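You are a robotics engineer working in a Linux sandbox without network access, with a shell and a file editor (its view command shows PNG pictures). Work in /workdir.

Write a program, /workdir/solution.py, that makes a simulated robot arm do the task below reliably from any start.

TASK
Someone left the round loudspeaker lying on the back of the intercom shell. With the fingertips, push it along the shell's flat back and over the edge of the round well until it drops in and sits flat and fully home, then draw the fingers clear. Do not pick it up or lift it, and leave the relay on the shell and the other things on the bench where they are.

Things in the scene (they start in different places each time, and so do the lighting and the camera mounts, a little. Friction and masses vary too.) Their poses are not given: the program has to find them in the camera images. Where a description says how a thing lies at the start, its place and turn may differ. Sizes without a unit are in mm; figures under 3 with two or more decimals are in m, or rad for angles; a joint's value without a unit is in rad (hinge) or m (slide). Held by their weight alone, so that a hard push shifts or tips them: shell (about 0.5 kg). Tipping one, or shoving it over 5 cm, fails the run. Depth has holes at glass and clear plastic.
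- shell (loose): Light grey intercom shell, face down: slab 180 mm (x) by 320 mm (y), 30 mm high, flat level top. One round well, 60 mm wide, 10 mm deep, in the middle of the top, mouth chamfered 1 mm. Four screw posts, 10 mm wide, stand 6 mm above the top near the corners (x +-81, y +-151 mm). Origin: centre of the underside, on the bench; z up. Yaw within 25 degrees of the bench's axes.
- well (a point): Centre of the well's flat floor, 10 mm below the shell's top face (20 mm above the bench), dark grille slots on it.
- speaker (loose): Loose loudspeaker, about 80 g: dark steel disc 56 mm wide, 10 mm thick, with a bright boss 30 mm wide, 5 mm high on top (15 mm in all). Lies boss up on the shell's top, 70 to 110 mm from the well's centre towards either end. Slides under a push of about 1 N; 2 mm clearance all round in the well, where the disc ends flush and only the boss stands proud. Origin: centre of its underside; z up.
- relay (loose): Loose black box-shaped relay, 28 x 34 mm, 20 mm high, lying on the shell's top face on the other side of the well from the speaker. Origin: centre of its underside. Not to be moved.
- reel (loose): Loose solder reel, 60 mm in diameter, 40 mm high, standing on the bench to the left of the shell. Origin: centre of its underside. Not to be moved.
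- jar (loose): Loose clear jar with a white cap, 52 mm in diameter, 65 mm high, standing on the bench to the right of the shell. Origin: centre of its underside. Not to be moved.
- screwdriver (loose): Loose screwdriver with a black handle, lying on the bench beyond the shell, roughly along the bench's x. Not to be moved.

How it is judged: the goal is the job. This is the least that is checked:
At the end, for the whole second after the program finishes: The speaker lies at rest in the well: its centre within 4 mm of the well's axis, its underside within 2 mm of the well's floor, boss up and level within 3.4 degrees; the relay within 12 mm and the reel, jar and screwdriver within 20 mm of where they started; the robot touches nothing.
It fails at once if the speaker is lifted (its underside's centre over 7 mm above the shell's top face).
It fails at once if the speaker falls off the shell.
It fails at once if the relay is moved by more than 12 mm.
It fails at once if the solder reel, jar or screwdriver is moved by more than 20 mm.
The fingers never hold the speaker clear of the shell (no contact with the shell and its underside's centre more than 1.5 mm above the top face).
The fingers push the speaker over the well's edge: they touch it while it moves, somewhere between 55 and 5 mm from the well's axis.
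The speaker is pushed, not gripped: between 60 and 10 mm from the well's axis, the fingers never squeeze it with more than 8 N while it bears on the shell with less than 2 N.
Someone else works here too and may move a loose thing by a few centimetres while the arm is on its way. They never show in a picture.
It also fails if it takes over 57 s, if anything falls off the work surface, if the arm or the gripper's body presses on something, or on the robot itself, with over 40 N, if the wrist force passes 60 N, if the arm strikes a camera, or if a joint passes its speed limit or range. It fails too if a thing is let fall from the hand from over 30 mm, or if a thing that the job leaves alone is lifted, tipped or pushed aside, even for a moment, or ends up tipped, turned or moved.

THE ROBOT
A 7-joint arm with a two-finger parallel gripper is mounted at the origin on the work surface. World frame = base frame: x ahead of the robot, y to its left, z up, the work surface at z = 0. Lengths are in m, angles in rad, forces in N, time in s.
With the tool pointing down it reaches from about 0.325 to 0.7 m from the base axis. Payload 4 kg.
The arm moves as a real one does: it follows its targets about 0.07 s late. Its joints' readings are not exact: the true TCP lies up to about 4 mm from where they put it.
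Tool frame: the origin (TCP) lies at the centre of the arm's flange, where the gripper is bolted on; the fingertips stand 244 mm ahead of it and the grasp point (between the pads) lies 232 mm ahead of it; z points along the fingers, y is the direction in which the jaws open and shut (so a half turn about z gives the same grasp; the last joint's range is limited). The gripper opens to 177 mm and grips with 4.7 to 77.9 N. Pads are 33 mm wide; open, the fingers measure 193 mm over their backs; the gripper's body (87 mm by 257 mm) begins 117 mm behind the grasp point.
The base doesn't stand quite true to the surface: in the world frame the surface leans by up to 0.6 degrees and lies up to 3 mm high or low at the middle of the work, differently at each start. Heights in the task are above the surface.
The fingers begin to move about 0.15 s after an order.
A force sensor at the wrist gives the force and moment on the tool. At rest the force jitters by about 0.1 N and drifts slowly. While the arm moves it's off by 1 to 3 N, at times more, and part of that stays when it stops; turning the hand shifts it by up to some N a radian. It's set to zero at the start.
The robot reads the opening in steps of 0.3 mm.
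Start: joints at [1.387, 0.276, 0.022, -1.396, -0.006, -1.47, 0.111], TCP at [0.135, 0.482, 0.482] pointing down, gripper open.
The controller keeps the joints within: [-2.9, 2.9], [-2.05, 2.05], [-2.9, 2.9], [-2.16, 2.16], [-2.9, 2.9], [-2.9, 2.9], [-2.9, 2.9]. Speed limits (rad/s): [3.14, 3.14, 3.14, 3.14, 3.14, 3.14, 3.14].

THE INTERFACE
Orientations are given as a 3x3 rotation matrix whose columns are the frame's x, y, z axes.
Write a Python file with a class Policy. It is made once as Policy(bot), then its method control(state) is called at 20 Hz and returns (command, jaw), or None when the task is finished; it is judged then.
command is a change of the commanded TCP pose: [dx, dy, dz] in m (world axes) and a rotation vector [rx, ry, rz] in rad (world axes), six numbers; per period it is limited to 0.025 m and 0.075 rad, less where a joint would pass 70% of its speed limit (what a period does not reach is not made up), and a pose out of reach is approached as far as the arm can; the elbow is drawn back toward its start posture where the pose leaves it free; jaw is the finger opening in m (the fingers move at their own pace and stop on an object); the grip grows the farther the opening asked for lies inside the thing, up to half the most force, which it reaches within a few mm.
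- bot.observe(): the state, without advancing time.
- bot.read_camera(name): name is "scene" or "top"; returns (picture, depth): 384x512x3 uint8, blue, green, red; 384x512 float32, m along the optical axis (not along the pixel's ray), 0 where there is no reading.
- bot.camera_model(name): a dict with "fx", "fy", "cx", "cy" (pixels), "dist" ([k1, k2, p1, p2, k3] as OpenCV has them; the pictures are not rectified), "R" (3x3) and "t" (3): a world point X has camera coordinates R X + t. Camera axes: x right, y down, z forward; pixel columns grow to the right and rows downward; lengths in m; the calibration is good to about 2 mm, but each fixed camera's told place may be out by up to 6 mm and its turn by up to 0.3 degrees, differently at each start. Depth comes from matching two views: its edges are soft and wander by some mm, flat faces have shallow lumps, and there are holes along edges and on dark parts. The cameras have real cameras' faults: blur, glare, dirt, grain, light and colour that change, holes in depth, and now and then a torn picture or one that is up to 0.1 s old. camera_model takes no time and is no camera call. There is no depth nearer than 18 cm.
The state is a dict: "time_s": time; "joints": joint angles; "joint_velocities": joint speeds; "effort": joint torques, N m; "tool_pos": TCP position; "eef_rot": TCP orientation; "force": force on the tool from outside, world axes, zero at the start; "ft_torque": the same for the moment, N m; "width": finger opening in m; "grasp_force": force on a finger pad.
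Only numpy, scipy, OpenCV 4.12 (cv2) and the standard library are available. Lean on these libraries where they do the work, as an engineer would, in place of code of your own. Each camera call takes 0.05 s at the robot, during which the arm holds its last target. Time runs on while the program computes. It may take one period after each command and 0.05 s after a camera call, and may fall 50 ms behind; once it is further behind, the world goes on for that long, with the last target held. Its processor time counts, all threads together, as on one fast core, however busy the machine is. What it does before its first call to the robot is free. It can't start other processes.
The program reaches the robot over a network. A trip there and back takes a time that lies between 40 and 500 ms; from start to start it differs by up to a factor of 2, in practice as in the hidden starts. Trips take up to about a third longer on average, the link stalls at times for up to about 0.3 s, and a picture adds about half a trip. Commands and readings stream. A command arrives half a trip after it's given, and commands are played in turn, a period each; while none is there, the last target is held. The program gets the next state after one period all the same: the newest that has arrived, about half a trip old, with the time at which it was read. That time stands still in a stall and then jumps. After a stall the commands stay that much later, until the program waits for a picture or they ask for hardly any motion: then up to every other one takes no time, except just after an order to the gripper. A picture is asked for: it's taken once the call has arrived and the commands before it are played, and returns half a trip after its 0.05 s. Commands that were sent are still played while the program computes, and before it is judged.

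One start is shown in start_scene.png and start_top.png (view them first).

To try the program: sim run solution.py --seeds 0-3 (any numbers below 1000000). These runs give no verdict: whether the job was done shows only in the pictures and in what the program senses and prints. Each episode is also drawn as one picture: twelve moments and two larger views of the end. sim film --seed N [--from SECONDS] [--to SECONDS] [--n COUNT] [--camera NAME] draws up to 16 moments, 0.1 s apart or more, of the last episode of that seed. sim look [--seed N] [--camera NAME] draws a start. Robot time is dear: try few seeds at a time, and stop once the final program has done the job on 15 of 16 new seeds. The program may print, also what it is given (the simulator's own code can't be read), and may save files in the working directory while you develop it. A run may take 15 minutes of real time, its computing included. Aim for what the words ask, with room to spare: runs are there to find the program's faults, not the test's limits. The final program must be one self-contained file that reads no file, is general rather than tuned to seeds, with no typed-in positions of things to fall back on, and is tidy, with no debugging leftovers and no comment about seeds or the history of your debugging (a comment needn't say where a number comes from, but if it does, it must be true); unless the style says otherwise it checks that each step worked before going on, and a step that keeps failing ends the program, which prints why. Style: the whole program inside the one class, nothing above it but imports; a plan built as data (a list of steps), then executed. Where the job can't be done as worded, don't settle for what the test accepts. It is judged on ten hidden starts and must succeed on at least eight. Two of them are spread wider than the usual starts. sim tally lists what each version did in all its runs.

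View /workdir/start_scene.png

View /workdir/start_top.png

```bash
cd /workdir; ls -la; sim --help; sim run --help; sim look --help; sim film --help; nproc; python3 -V
```

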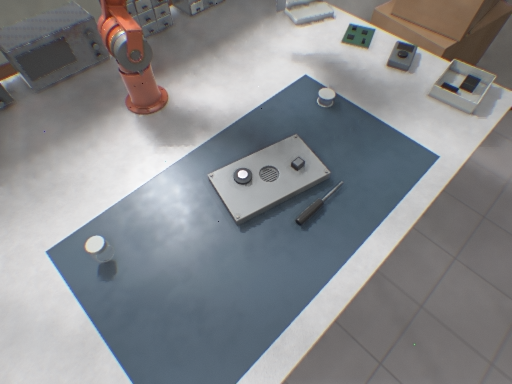

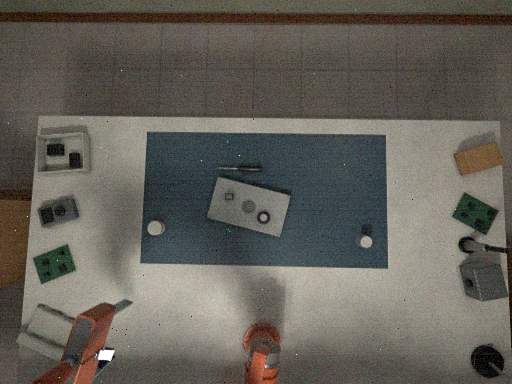

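```text
total 624
drwxr-xr-x  3 agent agent   4096 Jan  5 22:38 .
drwxr-xr-x 23 root  root    4096 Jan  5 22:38 ..
drwxr-xr-x  2 agent agent   4096 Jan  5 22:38 pics
-rw-r--r--  1 agent agent 230432 Jan  1  1970 start_scene.png
-rw-r--r--  1 agent agent 392834 Jan  1  1970 start_top.png
usage: sim [-h] {run,look,film,tally} ...

positional arguments:
  {run,look,film,tally}

options:
  -h, --help            show this help message and exit
usage: sim run [-h] [--seeds SEEDS] [--film] program

positional arguments:
  program

options:
  -h, --help     show this help message and exit
  --seeds SEEDS
  --film
usage: sim look [-h] [--seed SEED] [--camera CAMERA]

options:
  -h, --help       show this help message and exit
  --seed SEED
  --camera CAMERA
usage: sim film [-h] [--seed SEED] [--from START] [--to STOP] [--n N]
                [--camera CAMERA]

options:
  -h, --help       show this help message and exit
  --seed SEED
  --from START
  --to STOP
  --n N
  --camera CAMERA
4
Python 3.13.15
```

```bash
cd /workdir; mkdir -p data; cat > cap.py <<'E'
import numpy as np, pickle, os, time
class Policy:
    def __init__(s,bot):
        s.bot=bot
    def control(s,st):
        b=s.bot; d={'st':st,'m':{n:b.camera_model(n) for n in('scene','top')},'f':{'scene':[],'top':[]}}
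        for i in range(4):
            for n in('scene','top'):
                d['f'][n].append(b.read_camera(n)); print(round(b.observe()['time_s'],2),end=' ')
        k=len(os.listdir('/workdir/data'))
        pickle.dump(d,open('/workdir/data/c%d.pkl'%(int(abs(d['m']['top']['t'][0])*1e7)%100000),'wb'))
        print(st,d['m'])
        return None
E
time sim run cap.py --seeds 0-3; ls data pics
```

```text
seed 0: ran (3.23 s)
  peaks (forces smoothed over 0.04 s; joint_speed as a share of its limit): {'wrist_N': 0.04, 'joint_speed': 0.0}
  printed:
    0.17 0.4 0.65 0.9 1.12 1.35 1.6 1.86 {'time_s': 0.0, 'joints': array([ 1.38846209,  0.27983699,  0.02609639, -1.39633362, -0.00399434,
           -1.46777907,  0.11173482]), 'joint_velocities': array([-0.00261596, -0.00128352, -0.00245687,  0.00046648,  0.00105324,
            0.00395729,  0.00041607]), 'effort': array([-6.75355152e-02, -2.16516682e+01, -9.63637301e-01,  1.53799291e+01,
           -1.02039708e+00,  1.11205283e-02,  3.81777404e-02]), 'tool_pos': array([0.1325866 , 0.48362259, 0.47997806]), 'eef_rot': array([[ 0.2653425 ,  0.96414769, -0.00354879],
           [ 0.96415068, -0.26534969, -0.00173141],
           [-0.00261101, -0.00296215, -0.9999922 ]]), 'force': array([0., 0., 0.]), 'ft_torque': array([-0.00235917, -0.001526  , -0.00354856]), 'grasp_force': 0.0, 'width': 0.17745} {'scene': {'fx': 312.56, 'fy': 312.12, 'cx': 259.212, 'cy': 193.892, 'dist': array([-0.05513,  0.06234, -0.00062,  0.00087, -0.02063]), 'R': array([[ 0.75057489,  0.66077098,  0.00436361],
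           [ 0.56542937, -0.63883032, -0.52171396],
           [-0.34194584,  0.39405271, -0.85310931]]), 't': array([-0.45145086, -0.31152698,  1.1448773 ])}, 'top': {'fx': 278.496, 'fy': 278.496, 'cx': 262.58799999999997, 'cy': 192.428, 'dist': array([0., 0., 0., 0., 0.]), 'R': array([[-0.00734929, -0.99996699, -0.00346494],
           [-0.99632277,  0.00761821, -0.08533989],
           [ 0.08536347,  0.00282501, -0.99634587]]), 't': array([-0.00593051,  0.61387402,  1.141763  ])}}
seed 1: ran (3.11 s)
  peaks (forces smoothed over 0.04 s; joint_speed as a share of its limit): {'wrist_N': 0.31, 'joint_speed': 0.0}
  printed:
    0.17 0.38 0.62 0.85 1.08 1.3 1.52 1.75 {'time_s': 0.0, 'joints': array([ 1.38882464,  0.27983778,  0.0262036 , -1.39634865, -0.00607833,
           -1.46782253,  0.11125532]), 'joint_velocities': array([-1.78202651e-03,  7.73638958e-06,  2.95507443e-03,  3.28714420e-03,
            1.18725424e-03,  2.54149790e-03,  7.94201083e-04]), 'effort': array([ -0.33914879, -21.40755681,  -0.85675363,  15.4527578 ,
            -1.59193801,   0.07022239,   0.03702256]), 'tool_pos': array([0.13266728, 0.48364542, 0.48007731]), 'eef_rot': array([[ 2.64224816e-01,  9.64459890e-01, -1.53867684e-03],
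           [ 9.64458030e-01, -2.64227671e-01, -2.10885314e-03],
           [-2.44046526e-03, -9.26777898e-04, -9.99996593e-01]]), 'force': array([0., 0., 0.]), 'ft_torque': array([ 0.00350175, -0.00801185,  0.00237039]), 'grasp_force': 0.0, 'width': 0.17745} {'scene': {'fx': 312.56, 'fy': 312.12, 'cx': 259.212, 'cy': 193.892, 'dist': array([-0.05513,  0.06234, -0.00062,  0.00087, -0.02063]), 'R': array([[ 7.70818463e-01,  6.37054595e-01, -5.83523375e-04],
           [ 5.27760984e-01, -6.39088693e-01, -5.59494402e-01],
           [-3.56801403e-01,  4.30960654e-01, -8.28833924e-01]]), 't': array([-0.47064839, -0.28516724,  1.1274171 ])}, 'top': {'fx': 278.496, 'fy': 278.496, 'cx': 262.58799999999997, 'cy': 192.428, 'dist': array([0., 0., 0., 0., 0.]), 'R': array([[-2.01315640e-02, -9.99795515e-01, -1.91017134e-03],
           [-9.96009811e-01,  2.02214075e-02, -8.69226760e-02],
           [ 8.69435280e-02,  1.52659972e-04, -9.96213230e-01]]), 't': array([0.01652989, 0.60940671, 1.16050122])}}
seed 2: ran (3.94 s)
  peaks (forces smoothed over 0.04 s; joint_speed as a share of its limit): {'wrist_N': 0.01, 'joint_speed': 0.0}
  printed:
    0.27 0.6 0.94 1.25 1.57 1.89 2.24 2.54 {'time_s': 0.0, 'joints': array([ 1.38781848,  0.27985612,  0.0260696 , -1.39633478, -0.00613118,
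           -1.46771251,  0.11185458]), 'joint_velocities': array([ 0.00160276,  0.00108061,  0.00151983, -0.00130358,  0.00079529,
            0.00135283,  0.00029482]), 'effort': array([ 1.31615438e-01, -2.17010536e+01, -9.68562264e-01,  1.53728369e+01,
           -1.59016661e+00,  4.04111751e-03,  5.48772431e-03]), 'tool_pos': array([0.13321695, 0.4835097 , 0.48008006]), 'eef_rot': array([[ 2.65892111e-01,  9.64001723e-01, -1.43667244e-03],
           [ 9.63999984e-01, -2.65894638e-01, -2.01775091e-03],
           [-2.32711886e-03, -8.48448160e-04, -9.99996932e-01]]), 'force': array([0., 0., 0.]), 'ft_torque': array([ 0.0008819 ,  0.00460095, -0.00250585]), 'grasp_force': 0.0, 'width': 0.17745} {'scene': {'fx': 312.56, 'fy': 312.12, 'cx': 259.212, 'cy': 193.892, 'dist': array([-0.05513,  0.06234, -0.00062,  0.00087, -0.02063]), 'R': array([[ 0.74020958,  0.67235557, -0.00526957],
           [ 0.57333917, -0.63525579, -0.51742853],
           [-0.35124347,  0.3799843 , -0.8557102 ]]), 't': array([-0.44681479, -0.3368093 ,  1.13992422])}, 'top': {'fx': 278.496, 'fy': 278.496, 'cx': 262.58799999999997, 'cy': 192.428, 'dist': array([0., 0., 0., 0., 0.]), 'R': array([[ 0.0145385 , -0.99971129,  0.01913024],
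           [-0.99561131, -0.01624252, -0.09216458],
           [ 0.0924487 , -0.01770635, -0.99556001]]), 't': array([-0.01866048,  0.61546472,  1.16111106])}}
seed 3: ran (2.95 s)
  peaks (forces smoothed over 0.04 s; joint_speed as a share of its limit): {'wrist_N': 0.1, 'joint_speed': 0.0}
  printed:
    0.15 0.37 0.56 0.78 0.99 1.19 1.4 1.6 {'time_s': 0.0, 'joints': array([ 1.38512323,  0.27573821,  0.02599687, -1.39631702, -0.00594461,
           -1.46780684,  0.11262708]), 'joint_velocities': array([ 1.82758312e-03,  9.97916665e-04,  2.97697891e-04, -6.30127727e-04,
            9.01841381e-04, -1.51693904e-03,  2.22631021e-05]), 'effort': array([ 3.32786737e-01, -2.87243872e+01, -7.65162657e-01,  1.53759579e+01,
           -1.61741643e+00, -7.03119667e-03,  4.54547660e-02]), 'tool_pos': array([0.13433143, 0.4821284 , 0.48213462]), 'eef_rot': array([[ 2.69319506e-01,  9.63050501e-01, -8.57703496e-04],
           [ 9.63049419e-01, -2.69317437e-01,  1.98363221e-03],
           [ 1.67934349e-03, -1.36024170e-03, -9.99997665e-01]]), 'force': array([0., 0., 0.]), 'ft_torque': array([-0.00233057, -0.00323991, -0.00495439]), 'grasp_force': 0.0, 'width': 0.17745} {'scene': {'fx': 312.56, 'fy': 312.12, 'cx': 259.212, 'cy': 193.892, 'dist': array([-0.05513,  0.06234, -0.00062,  0.00087, -0.02063]), 'R': array([[ 0.74538006,  0.66661229,  0.00605119],
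           [ 0.57243576, -0.63537075, -0.5182869 ],
           [-0.34165167,  0.38978464, -0.8551854 ]]), 't': array([-0.44905426, -0.33708952,  1.13925073])}, 'top': {'fx': 278.496, 'fy': 278.496, 'cx': 262.58799999999997, 'cy': 192.428, 'dist': array([0., 0., 0., 0., 0.]), 'R': array([[ 0.02349278, -0.99965986, -0.01132495],
           [-0.99724761, -0.02263624, -0.07060315],
           [ 0.07032278,  0.01295245, -0.99744019]]), 't': array([0.00179431, 0.59294423, 1.17248943])}}
4 run
data:
c17943.pkl
c59305.pkl
c65298.pkl
c86604.pkl

pics:

real	0m14.963s
user	0m0.043s
sys	0m0.015s
```

```bash
cd /workdir; cat > v1.py <<'E'
import numpy as np, cv2, pickle, glob
def ortho(img,m,c,z,half=0.2,res=0.001):
    n=int(2*half/res); g=(np.arange(n)-n/2+.5)*res
    X=np.stack([c[0]-g[:,None]+0*g[None],c[1]-g[None]+0*g[:,None],np.full((n,n),z)],-1)
    uv,_=cv2.projectPoints(X.reshape(-1,3),cv2.Rodrigues(m['R'])[0],m['t'],K(m),m['dist'])
    return cv2.remap(img,uv.reshape(n,n,2).astype('f4'),None,cv2.INTER_CUBIC if img.ndim==3 else cv2.INTER_NEAREST)
def K(m): return np.array([[m['fx'],0,m['cx']],[0,m['fy'],m['cy']],[0,0,1]])
def cloud(d,m):
    u,v=np.meshgrid(np.arange(512.),np.arange(384.))
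    r=cv2.undistortPoints(np.stack([u,v],-1).reshape(-1,1,2),K(m),m['dist']).reshape(384,512,2)
    P=np.concatenate([r,np.ones((384,512,1))],-1)*d[...,None]
    return (P-m['t'])@m['R']
if __name__=='__main__':
  rows=[]
  for f in sorted(glob.glob('data/c*.pkl')):
    d=pickle.load(open(f,'rb')); row=[]
    for n in('scene','top'):
        m=d['m'][n]; im,de=d['f'][n][0]; print(-m['R'].T@m['t'])
        P=cloud(de,m); h=np.where(de>0,P[...,2],-1).astype('f4')
        row.append(ortho(im,m,(.5,0),.03))
        o=ortho(h,m,(.5,0),.03); c=cv2.applyColorMap(np.clip((o+.01)/.07*255,0,255).astype('u1'),cv2.COLORMAP_TURBO); c[o<-.5]=0
        row.append(c)
    rows.append(np.hstack(row))
  cv2.imwrite('pics/o.png',np.vstack(rows))
E
python3 v1.py; ls pics
```

View /workdir/pics/o.png

```text
[ 0.9169051  -0.35889416  0.80227883]
[5.08817343e-01 2.91251791e-05 1.21137213e+00]
[ 0.90648022 -0.35184926  0.81614746]
[ 0.51410823 -0.01383243  1.18995824]
[ 0.91554861 -0.36829085  0.77461743]
[0.50640976 0.00402629 1.2091095 ]
[ 0.92423349 -0.34669496  0.79881552]
[0.50569172 0.01190064 1.21303676]
o.png
```

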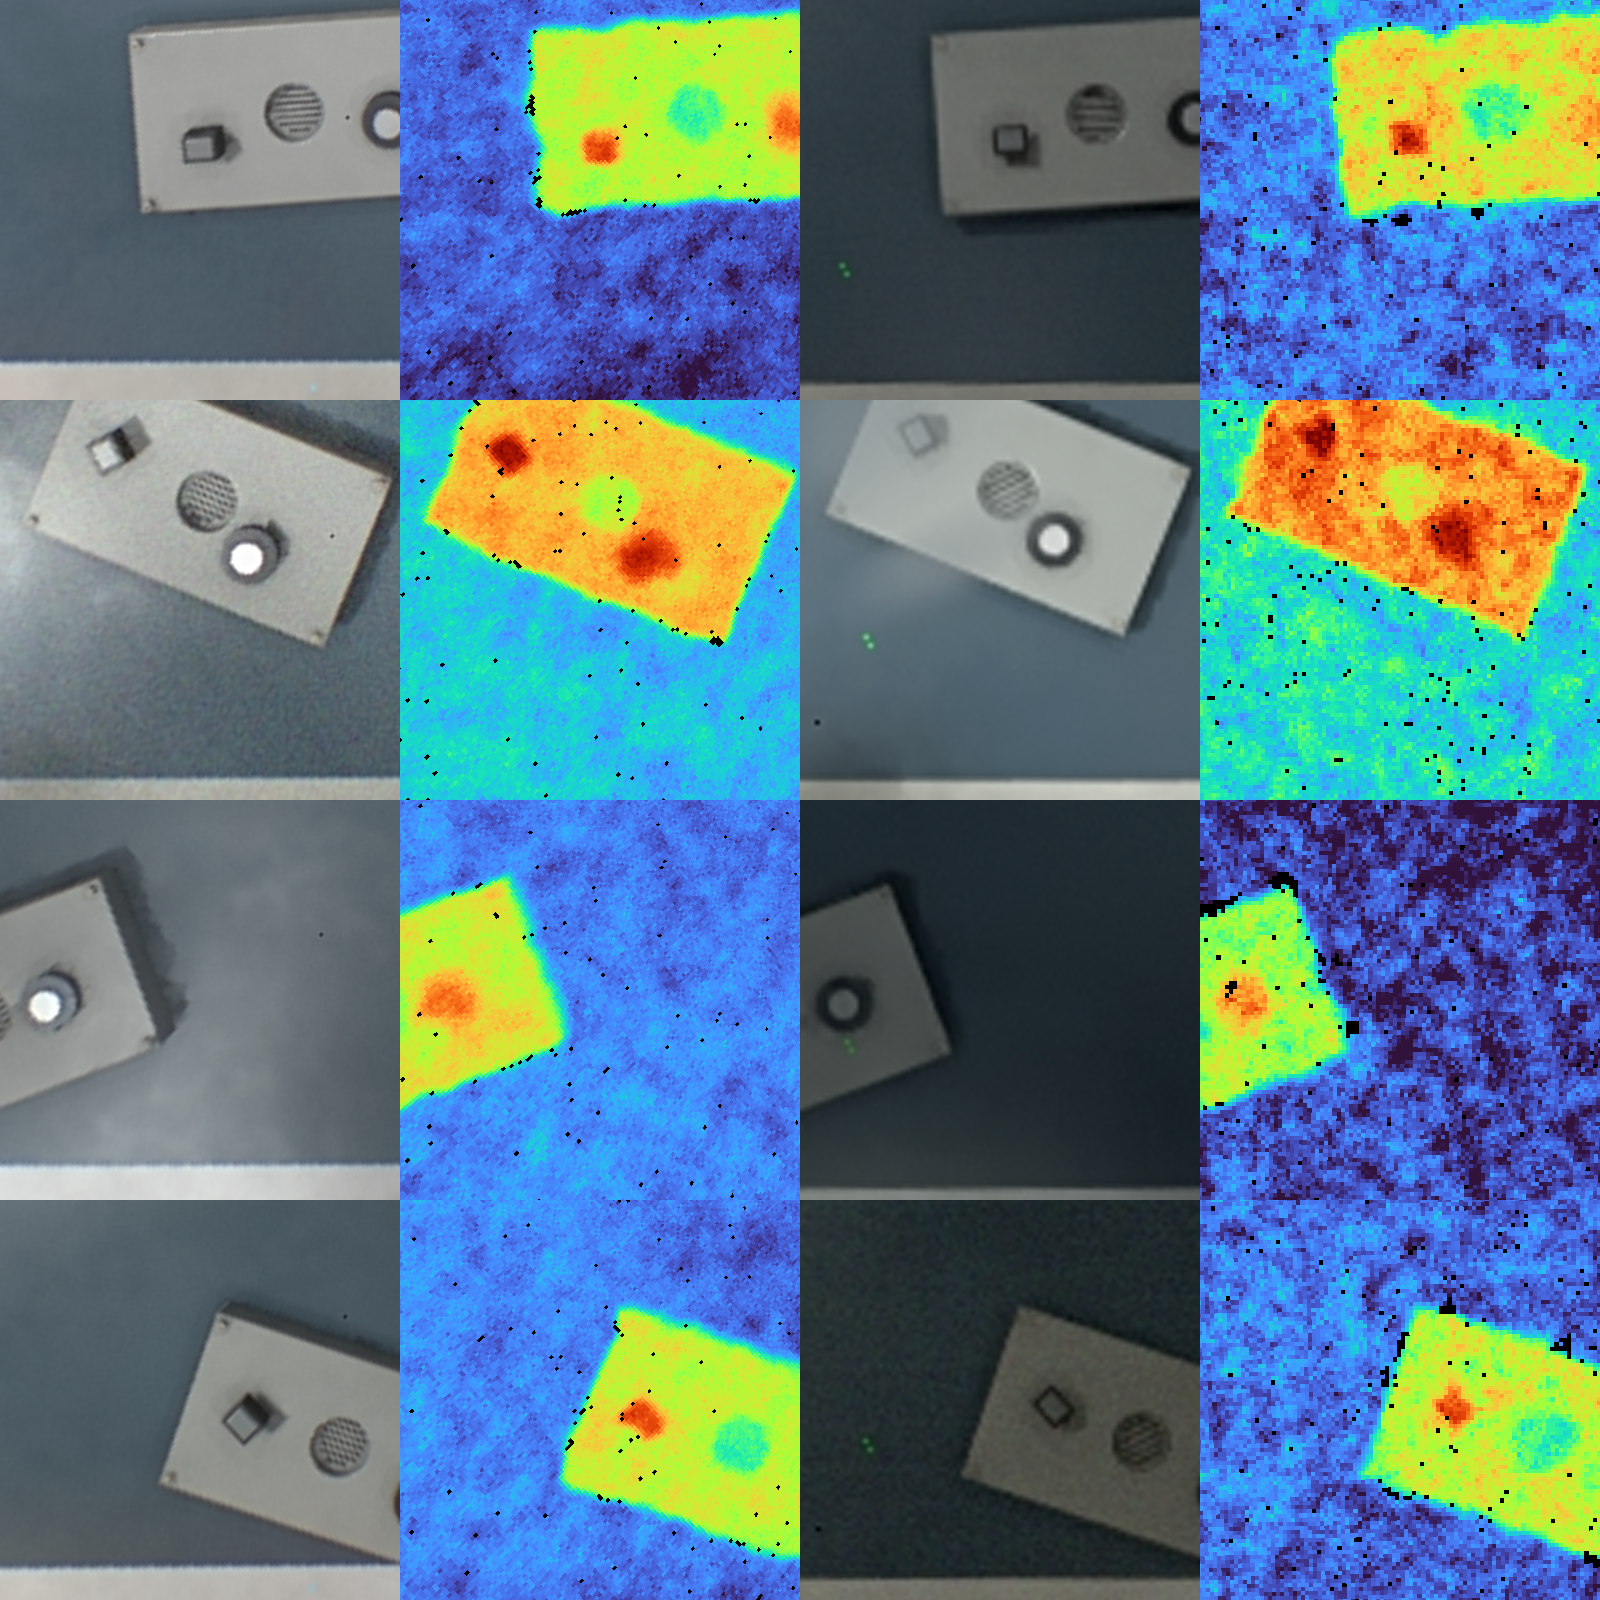

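```bash
cd /workdir; for s in 10 11 12 13 14 15 16 17 18 19 20 21; do sim look --seed $s --camera top; done; ls pics; sim tally
```

```text
picture: /workdir/pics/look_1.png
picture: /workdir/pics/look_2.png
picture: /workdir/pics/look_3.png
picture: /workdir/pics/look_4.png
picture: /workdir/pics/look_5.png
picture: /workdir/pics/look_6.png
picture: /workdir/pics/look_7.png
picture: /workdir/pics/look_8.png
picture: /workdir/pics/look_9.png
picture: /workdir/pics/look_10.png
picture: /workdir/pics/look_11.png
picture: /workdir/pics/look_12.png
look_1.png
look_10.png
look_11.png
look_12.png
look_2.png
look_3.png
look_4.png
look_5.png
look_6.png
look_7.png
look_8.png
look_9.png
o.png
version 1, cap.py: 4 runs, on seeds 0-3; peak wrist force 0 N, highest fall 0 mm, largest shift of a thing to be left alone 0 mm
The program as it stands hasn't run.
```

```bash
cd /workdir; python3 -c "
import cv2,numpy as np
I=[cv2.imread('pics/look_%d.png'%i) for i in range(1,13)]
print(I[0].shape)
h,w=I[0].shape[:2]
I=[cv2.resize(i[int(h*.28):int(h*.78),int(w*.25):int(w*.78)],(540,384)) for i in I]
cv2.imwrite('pics/o.png',np.vstack([np.hstack(I[k:k+3]) for k in(0,3,6,9)]))"
```

View /workdir/pics/o.png

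```text
(384, 512, 3)
```

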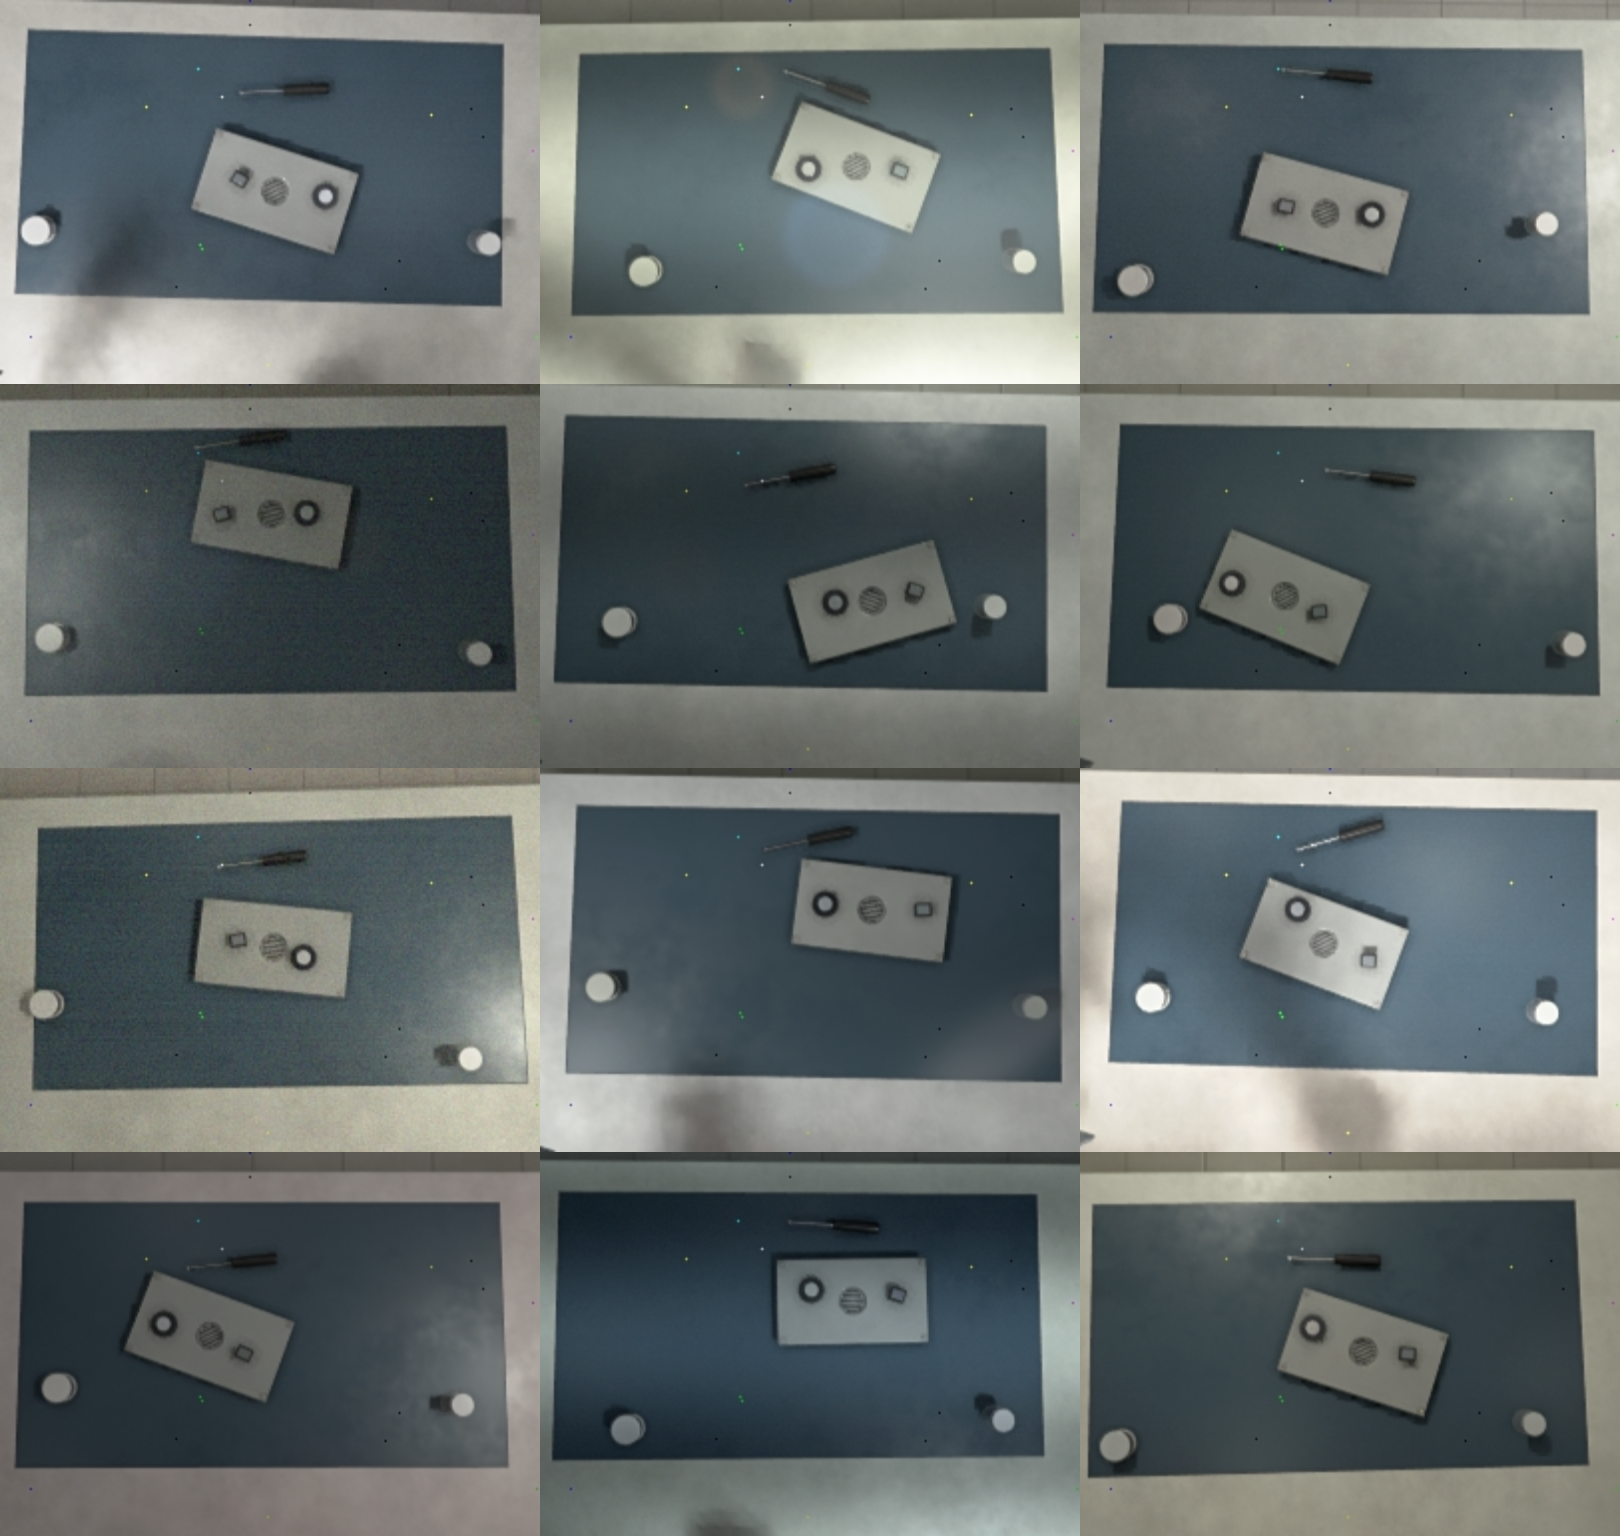

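```bash
cd /workdir; cat > vis.py <<'E'
import cv2
import numpy as np
from scipy import ndimage, optimize
from scipy.spatial.transform import Rotation


class Vis:
    SHELL_HALF = np.array([0.090, 0.160])
    SHELL_H = 0.030
    WELL_R, WELL_DEPTH = 0.030, 0.010
    DISC_R, DISC_H = 0.028, 0.010
    BOSS_R, BOSS_H = 0.015, 0.015

    def __init__(self, bot):
        self.bot = bot
        self.cams = {name: self.make_camera(name) for name in ("top", "scene")}

    # ---------------------------------------------------------------- geometry

    @staticmethod
    def turn(angle):
        return np.array([[np.cos(angle), -np.sin(angle)], [np.sin(angle), np.cos(angle)]])

    @staticmethod
    def grid(half, step):
        """Points (nx, ny, 2) that cover a rectangle about the origin."""
        axes = [np.arange(-round(h / step), round(h / step) + 1) * step for h in half]
        return np.stack(np.meshgrid(*axes, indexing="ij"), -1)

    def make_camera(self, name):
        cam = dict(self.bot.camera_model(name))
        cam["K"] = np.array([[cam["fx"], 0, cam["cx"]], [0, cam["fy"], cam["cy"]], [0, 0, 1]])
        pixels = np.stack(np.meshgrid(np.arange(512.0), np.arange(384.0)), -1)
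        flat = cv2.undistortPoints(pixels.reshape(-1, 1, 2), cam["K"], cam["dist"])
        cam["rays"] = np.dstack([flat.reshape(pixels.shape), np.ones(pixels.shape[:2])]) @ cam["R"]
        cam["eye"] = -cam["t"] @ cam["R"]
        return cam

    @staticmethod
    def sample(cam, image, xy, z, mode=cv2.INTER_CUBIC):
        """The image's values at the world points xy (n, m, 2), at height z."""
        points = np.dstack([xy, np.broadcast_to(z, xy.shape[:2])]).reshape(-1, 3)
        uv = cv2.projectPoints(points, cv2.Rodrigues(cam["R"])[0], cam["t"], cam["K"], cam["dist"])[0]
        return cv2.remap(image, uv.reshape(xy.shape).astype(np.float32), None, mode)

    # ------------------------------------------------------------------ vision

    @staticmethod
    def merge(cam, frames):
        """One grey picture and one point cloud out of several frames."""
        greys = [cv2.cvtColor(picture.astype(np.float32), cv2.COLOR_BGR2GRAY) for picture, _ in frames]
        depths = np.array([depth for _, depth in frames])
        valid = (depths > 0).all(0)
        cloud = cam["eye"] + cam["rays"][valid] * np.median(depths, 0)[valid, None]
        return np.median(greys, 0), cloud

    @staticmethod
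    def height_map(xy, z, points):
        """Mean of z in each cell of a grid, small gaps filled; NaN where nothing is seen."""
        shape = points.shape[:2]
        cell = np.rint((xy - points[0, 0]) / (points[1, 1] - points[0, 0])).astype(int)
        inside = ((cell >= 0) & (cell < shape)).all(1)
        index = np.ravel_multi_index(cell[inside].T, shape)
        total, count = (cv2.GaussianBlur(np.bincount(index, w, np.prod(shape)).reshape(shape).astype(float), (0, 0), 0.8)
                        for w in (z[inside], None))
        return np.where(count > 0.03, total / np.maximum(count, 1e-9), np.nan)

    def find_slab(self, cloud):
        """Rough centre and yaw of the shell, from the heights above the bench."""
        step = 0.006
        area = self.grid((0.36, 0.60), step) + (0.53, 0.0)
        height = self.height_map(cloud[:, :2], cloud[:, 2], area)
        height -= np.median(height[np.abs(height) < 0.025])
        vote = (np.abs(height - self.SHELL_H) < 0.014).astype(np.float32) - (np.abs(height) < 0.014)
        patch = self.grid((0.21, 0.21), step)
        best = (0.0, None, None)
        for yaw in np.radians(np.arange(-90, 90, 3)):
            outside = (np.abs(patch @ self.turn(yaw)) - self.SHELL_HALF).max(-1)
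            kernel = np.select([outside < 0, outside < 0.02], [1.0, -1.0]).astype(np.float32)
            score = cv2.filter2D(vote, -1, kernel / np.abs(kernel).sum(), borderType=cv2.BORDER_CONSTANT)
            if score.max() > best[0]:
                best = (score.max(), area.reshape(-1, 2)[score.argmax()], yaw)
        return best

    def top_plane(self, cloud, centre, yaw):
        """Height of the shell's top at its centre, and the points on it in the shell's frame."""
        local = (cloud[:, :2] - centre) @ self.turn(yaw)
        on = (np.abs(local) < self.SHELL_HALF).all(1) & (cloud[:, 2] < 0.08)
        local, z = local[on], cloud[on, 2]
        basis = np.c_[np.ones(len(z)), local]
        bare = (np.abs(local) < self.SHELL_HALF - 0.014).all(1) & (np.hypot(*local.T) > self.WELL_R + 0.01)
        plane = np.array([np.median(z), 0, 0])
        for limit in (0.006, 0.004, 0.004):
            flat = bare & (np.abs(z - basis @ plane) < limit)
            plane = np.linalg.lstsq(basis[flat], z[flat], rcond=None)[0]
        return plane[0], local, z - basis @ plane

    def edge_offsets(self, cam, grey, points, normals, z, reach):
        """Where along each normal the picture darkens fastest, and how fast."""
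        step = 0.0005
        along = np.arange(-reach - 0.003, reach + 0.003 + step / 2, step)
        profile = self.sample(cam, grey, points[:, None] + along[:, None] * normals[:, None], z)
        fall = -ndimage.gaussian_filter1d(profile, 3, axis=1, order=1, mode="nearest")
        peak = np.where(np.abs(along) <= reach, fall, -np.inf).argmax(1)
        strength = fall[np.arange(len(peak)), peak]
        weight = np.maximum(fall - strength[:, None] / 2, 0) * (np.abs(along - along[peak, None]) < 0.006)
        return weight @ along / (weight.sum(1) + 1e-9), np.maximum(strength, 0)

    @staticmethod
    def robust_fit(basis, offsets, strength):
        """Shift parameters that explain edge offsets, and the share of the edge that agrees."""
        weight = np.minimum(strength / (np.median(strength) + 1e-9), 1.0)
        fit = optimize.least_squares(lambda p: weight * (basis @ p - offsets * 1e3), np.zeros(basis.shape[1]),
                                     jac=lambda p: weight[:, None] * basis, loss="cauchy", f_scale=0.8).x * 1e-3
        return fit, np.mean((np.abs(basis @ fit - offsets) < 0.0015) & (weight > 0.3))

    def fit_outline(self, cam, grey, centre, yaw, z):
        """The shell's centre and yaw from the four edges of its top."""
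        spread = np.linspace(-0.85, 0.85, 30)[:, None]
        sides = np.array([[1.0, 0], [-1, 0], [0, 1], [0, -1]])
        points = np.vstack([(side + spread * side[::-1]) * self.SHELL_HALF for side in sides])
        normals = np.repeat(sides, len(spread), 0)
        lever = points[:, 0] * normals[:, 1] - points[:, 1] * normals[:, 0]
        basis = np.c_[normals, lever / 0.1, np.ones(len(lever))]
        for reach in (0.012, 0.006, 0.003):
            frame = self.turn(yaw)
            edge = self.edge_offsets(cam, grey, centre + points @ frame.T, normals @ frame.T, z, reach)
            fit, share = self.robust_fit(basis, *edge)
            centre, yaw = centre + frame @ fit[:2], yaw + fit[2] / 0.1
        self.dbg = np.median(edge[0].reshape(4, -1), 1) * 1e3
        return centre, yaw, share

    def fit_circle(self, cam, grey, centre, radius, z):
        """Centre of a circle that is brighter inside than outside."""
        angles = np.linspace(0, 2 * np.pi, 36, endpoint=False)
        normals = np.c_[np.cos(angles), np.sin(angles)]
        for reach in (0.005, 0.003):
            edge = self.edge_offsets(cam, grey, centre + radius * normals, normals, z, reach)
            fit, share = self.robust_fit(np.c_[normals, np.ones(len(angles))], *edge)
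            centre = centre + fit[:2]
        return centre, share

    def find_speaker(self, cam, grey, centre, yaw, z):
        """The bright boss in its dark ring: its place and how well it matches."""
        step = 0.002
        area = centre + self.grid(self.SHELL_HALF + 0.02, step) @ self.turn(yaw).T
        radius = np.linalg.norm(self.grid((0.032, 0.032), step), axis=-1)
        ring = cv2.GaussianBlur(((radius < self.BOSS_R) | (radius > self.DISC_R)).astype(np.float32), (0, 0), 1.2)
        score = cv2.matchTemplate(self.sample(cam, grey, area, z + self.DISC_H), ring, cv2.TM_CCOEFF_NORMED)
        row, column = np.add(np.unravel_index(score.argmax(), score.shape), len(ring) // 2)
        return area[row, column], score.max()
E
cat > t1.py <<'E'
import pickle,glob,time,numpy as np
from vis import Vis
np.set_printoptions(precision=1,suppress=True,linewidth=200)
class B:
    def camera_model(s,n): return d['m'][n]
for f in sorted(glob.glob('data/c*.pkl')):
    d=pickle.load(open(f,'rb')); v=Vis(B()); print(f)
    for n in('top','scene'):
      for fr in (d['f'][n][:3],d['f'][n][3:]):
        t=time.process_time()
        cam=v.cams[n]; g,cl=v.merge(cam,fr); sc,c0,yaw=v.find_slab(cl); z,loc,h=v.top_plane(cl,c0,yaw)
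        c,yaw,sh=v.fit_outline(cam,g,c0,yaw,z)
        w,ws=v.fit_circle(cam,-g,c,.030,z)
        s,ss=v.find_speaker(cam,g,c,yaw,z)
        b,bs=v.fit_circle(cam,g,s,.015,z+.015); r,rs=v.fit_circle(cam,-g,s,.028,z+.005)
        rr=np.linalg.norm(loc-(b-c)@v.turn(yaw),axis=1)
        print(n,'%.2f z%.1f'%(sc,z*1e3),c*1e3,'%.1f %.2f'%(np.degrees(yaw),sh),v.dbg,'well',(w-c)*1e3,'%.2f'%ws,'ncc %.2f boss'%ss,(b-c)*1e3,'%.2f'%bs,'ring',(r-b)*1e3,'%.2f h%.1f hw%.1f t%.2f'%(rs,h[rr<.022].mean()*1e3,h[np.hypot(*loc.T)<.022].mean()*1e3,time.process_time()-t))
E
OMP_NUM_THREADS=1 python3 t1.py
```

```text
data/c17943.pkl
top 0.91 z31.8 [585.2 -96.7] 3.7 1.00 [0.2 0.2 0.5 0.3] well [0.3 0.8] 0.86 ncc 0.95 boss [ -4.9 -97.3] 1.00 ring [ 0.1 -0.4] 0.97 h7.6 hw-12.4 t0.17
top 0.89 z31.5 [585.3 -96.7] 3.7 1.00 [0.3 0.3 0.5 0.4] well [0.3 0.6] 0.83 ncc 0.95 boss [ -4.9 -97.3] 1.00 ring [ 0.1 -0.4] 1.00 h9.7 hw-11.1 t0.18
scene 0.88 z27.9 [586.4 -93.9] 4.0 1.00 [-0.5 -0.3  0.1  0.1] well [-0.3  0.8] 0.92 ncc 0.81 boss [ -4.8 -97.1] 1.00 ring [-0.3 -0.7] 0.92 h13.9 hw-10.6 t0.20
scene 0.89 z27.6 [586.3 -93.8] 4.0 1.00 [-0.5 -0.3  0.2  0.2] well [-0.3  0.7] 0.92 ncc 0.80 boss [ -4.8 -97.1] 1.00 ring [-0.3 -0.7] 0.89 h14.0 hw-10.9 t0.15
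data/c59305.pkl
top 0.92 z41.2 [608.   -8.8] -22.4 0.96 [-0.3 -0.2 -0.7 -0.3] well [0.  2.2] 0.75 ncc 0.90 boss [-49.3 -44.5] 1.00 ring [ 0.5 -0.6] 1.00 h13.5 hw-10.6 t0.15
top 0.91 z41.1 [608.1  -8.7] -22.4 0.95 [-0.3 -0.2 -0.7 -0.3] well [-0.   2.2] 0.78 ncc 0.90 boss [-49.3 -44.6] 1.00 ring [ 0.5 -0.6] 1.00 h13.2 hw-8.9 t0.15
scene 0.89 z37.2 [600.5 -10.5] -22.2 0.97 [0.6 0.3 1.3 0.9] well [0.4 0.5] 0.94 ncc 0.63 boss [ 5.7 -3.4] 0.44 ring [-3.4  1.7] 0.92 h-10.0 hw-9.9 t0.16
scene 0.87 z37.5 [600.6 -10.7] -22.2 0.96 [0.5 0.3 1.1 0.8] well [0.4 0.6] 0.94 ncc 0.65 boss [ 5.5 -3.6] 0.44 ring [-3.1  2. ] 0.94 h-9.7 hw-9.6 t0.15
data/c65298.pkl
top 0.88 z25.9 [474.6 230.6] 20.6 1.00 [0.4 0.4 1.5 1.4] well [-0.5  1. ] 0.86 ncc 0.92 boss [ 20.9 -75.6] 1.00 ring [ 0.4 -0. ] 0.89 h14.8 hw-10.0 t0.16
top 0.88 z26.2 [474.6 230.6] 20.6 1.00 [0.4 0.3 1.5 1.4] well [-0.5  1. ] 0.83 ncc 0.92 boss [ 20.9 -75.6] 1.00 ring [ 0.3 -0. ] 0.89 h15.0 hw-8.9 t0.14
scene 0.87 z31.6 [482.3 218.9] 20.7 0.91 [-0.3 -0.4  1.2  0.3] well [-0.1 -0.5] 0.86 ncc 0.68 boss [ 2.  -9.5] 0.50 ring [0.9 5.1] 0.86 h-9.8 hw-10.1 t0.16
scene 0.86 z31.6 [482.3 218.9] 20.7 0.91 [-0.2 -0.4  1.1  0.4] well [-0.1 -0.5] 0.83 ncc 0.67 boss [ 2.  -9.5] 0.53 ring [0.8 5.1] 0.86 h-8.2 hw-8.3 t0.14
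data/c86604.pkl
top 0.92 z28.2 [ 457.7 -142.7] -18.7 1.00 [0.4 0.4 0.9 0.9] well [-0.3  0.6] 0.92 ncc 0.89 boss [-51.5 -83. ] 1.00 ring [ 0.4 -0.1] 0.92 h12.1 hw-10.4 t0.15
top 0.92 z28.2 [ 457.6 -142.6] -18.7 1.00 [0.5 0.4 1.  0.9] well [-0.2  0.6] 0.92 ncc 0.89 boss [-51.3 -83.2] 1.00 ring [0. 0.] 0.92 h10.5 hw-10.9 t0.14
scene 0.90 z28.2 [ 451.3 -139.5] -18.4 0.94 [0.4 0.5 0.2 0.2] well [0.3 0.3] 1.00 ncc 0.79 boss [-49.8 -83.4] 1.00 ring [-0.5 -0.2] 0.83 h11.7 hw-11.1 t0.15
scene 0.91 z28.2 [ 451.3 -139.5] -18.4 0.94 [0.5 0.5 0.3 0.2] well [0.3 0.2] 0.97 ncc 0.79 boss [-49.8 -83.4] 1.00 ring [-0.5 -0.2] 0.81 h12.1 hw-11.6 t0.14
```

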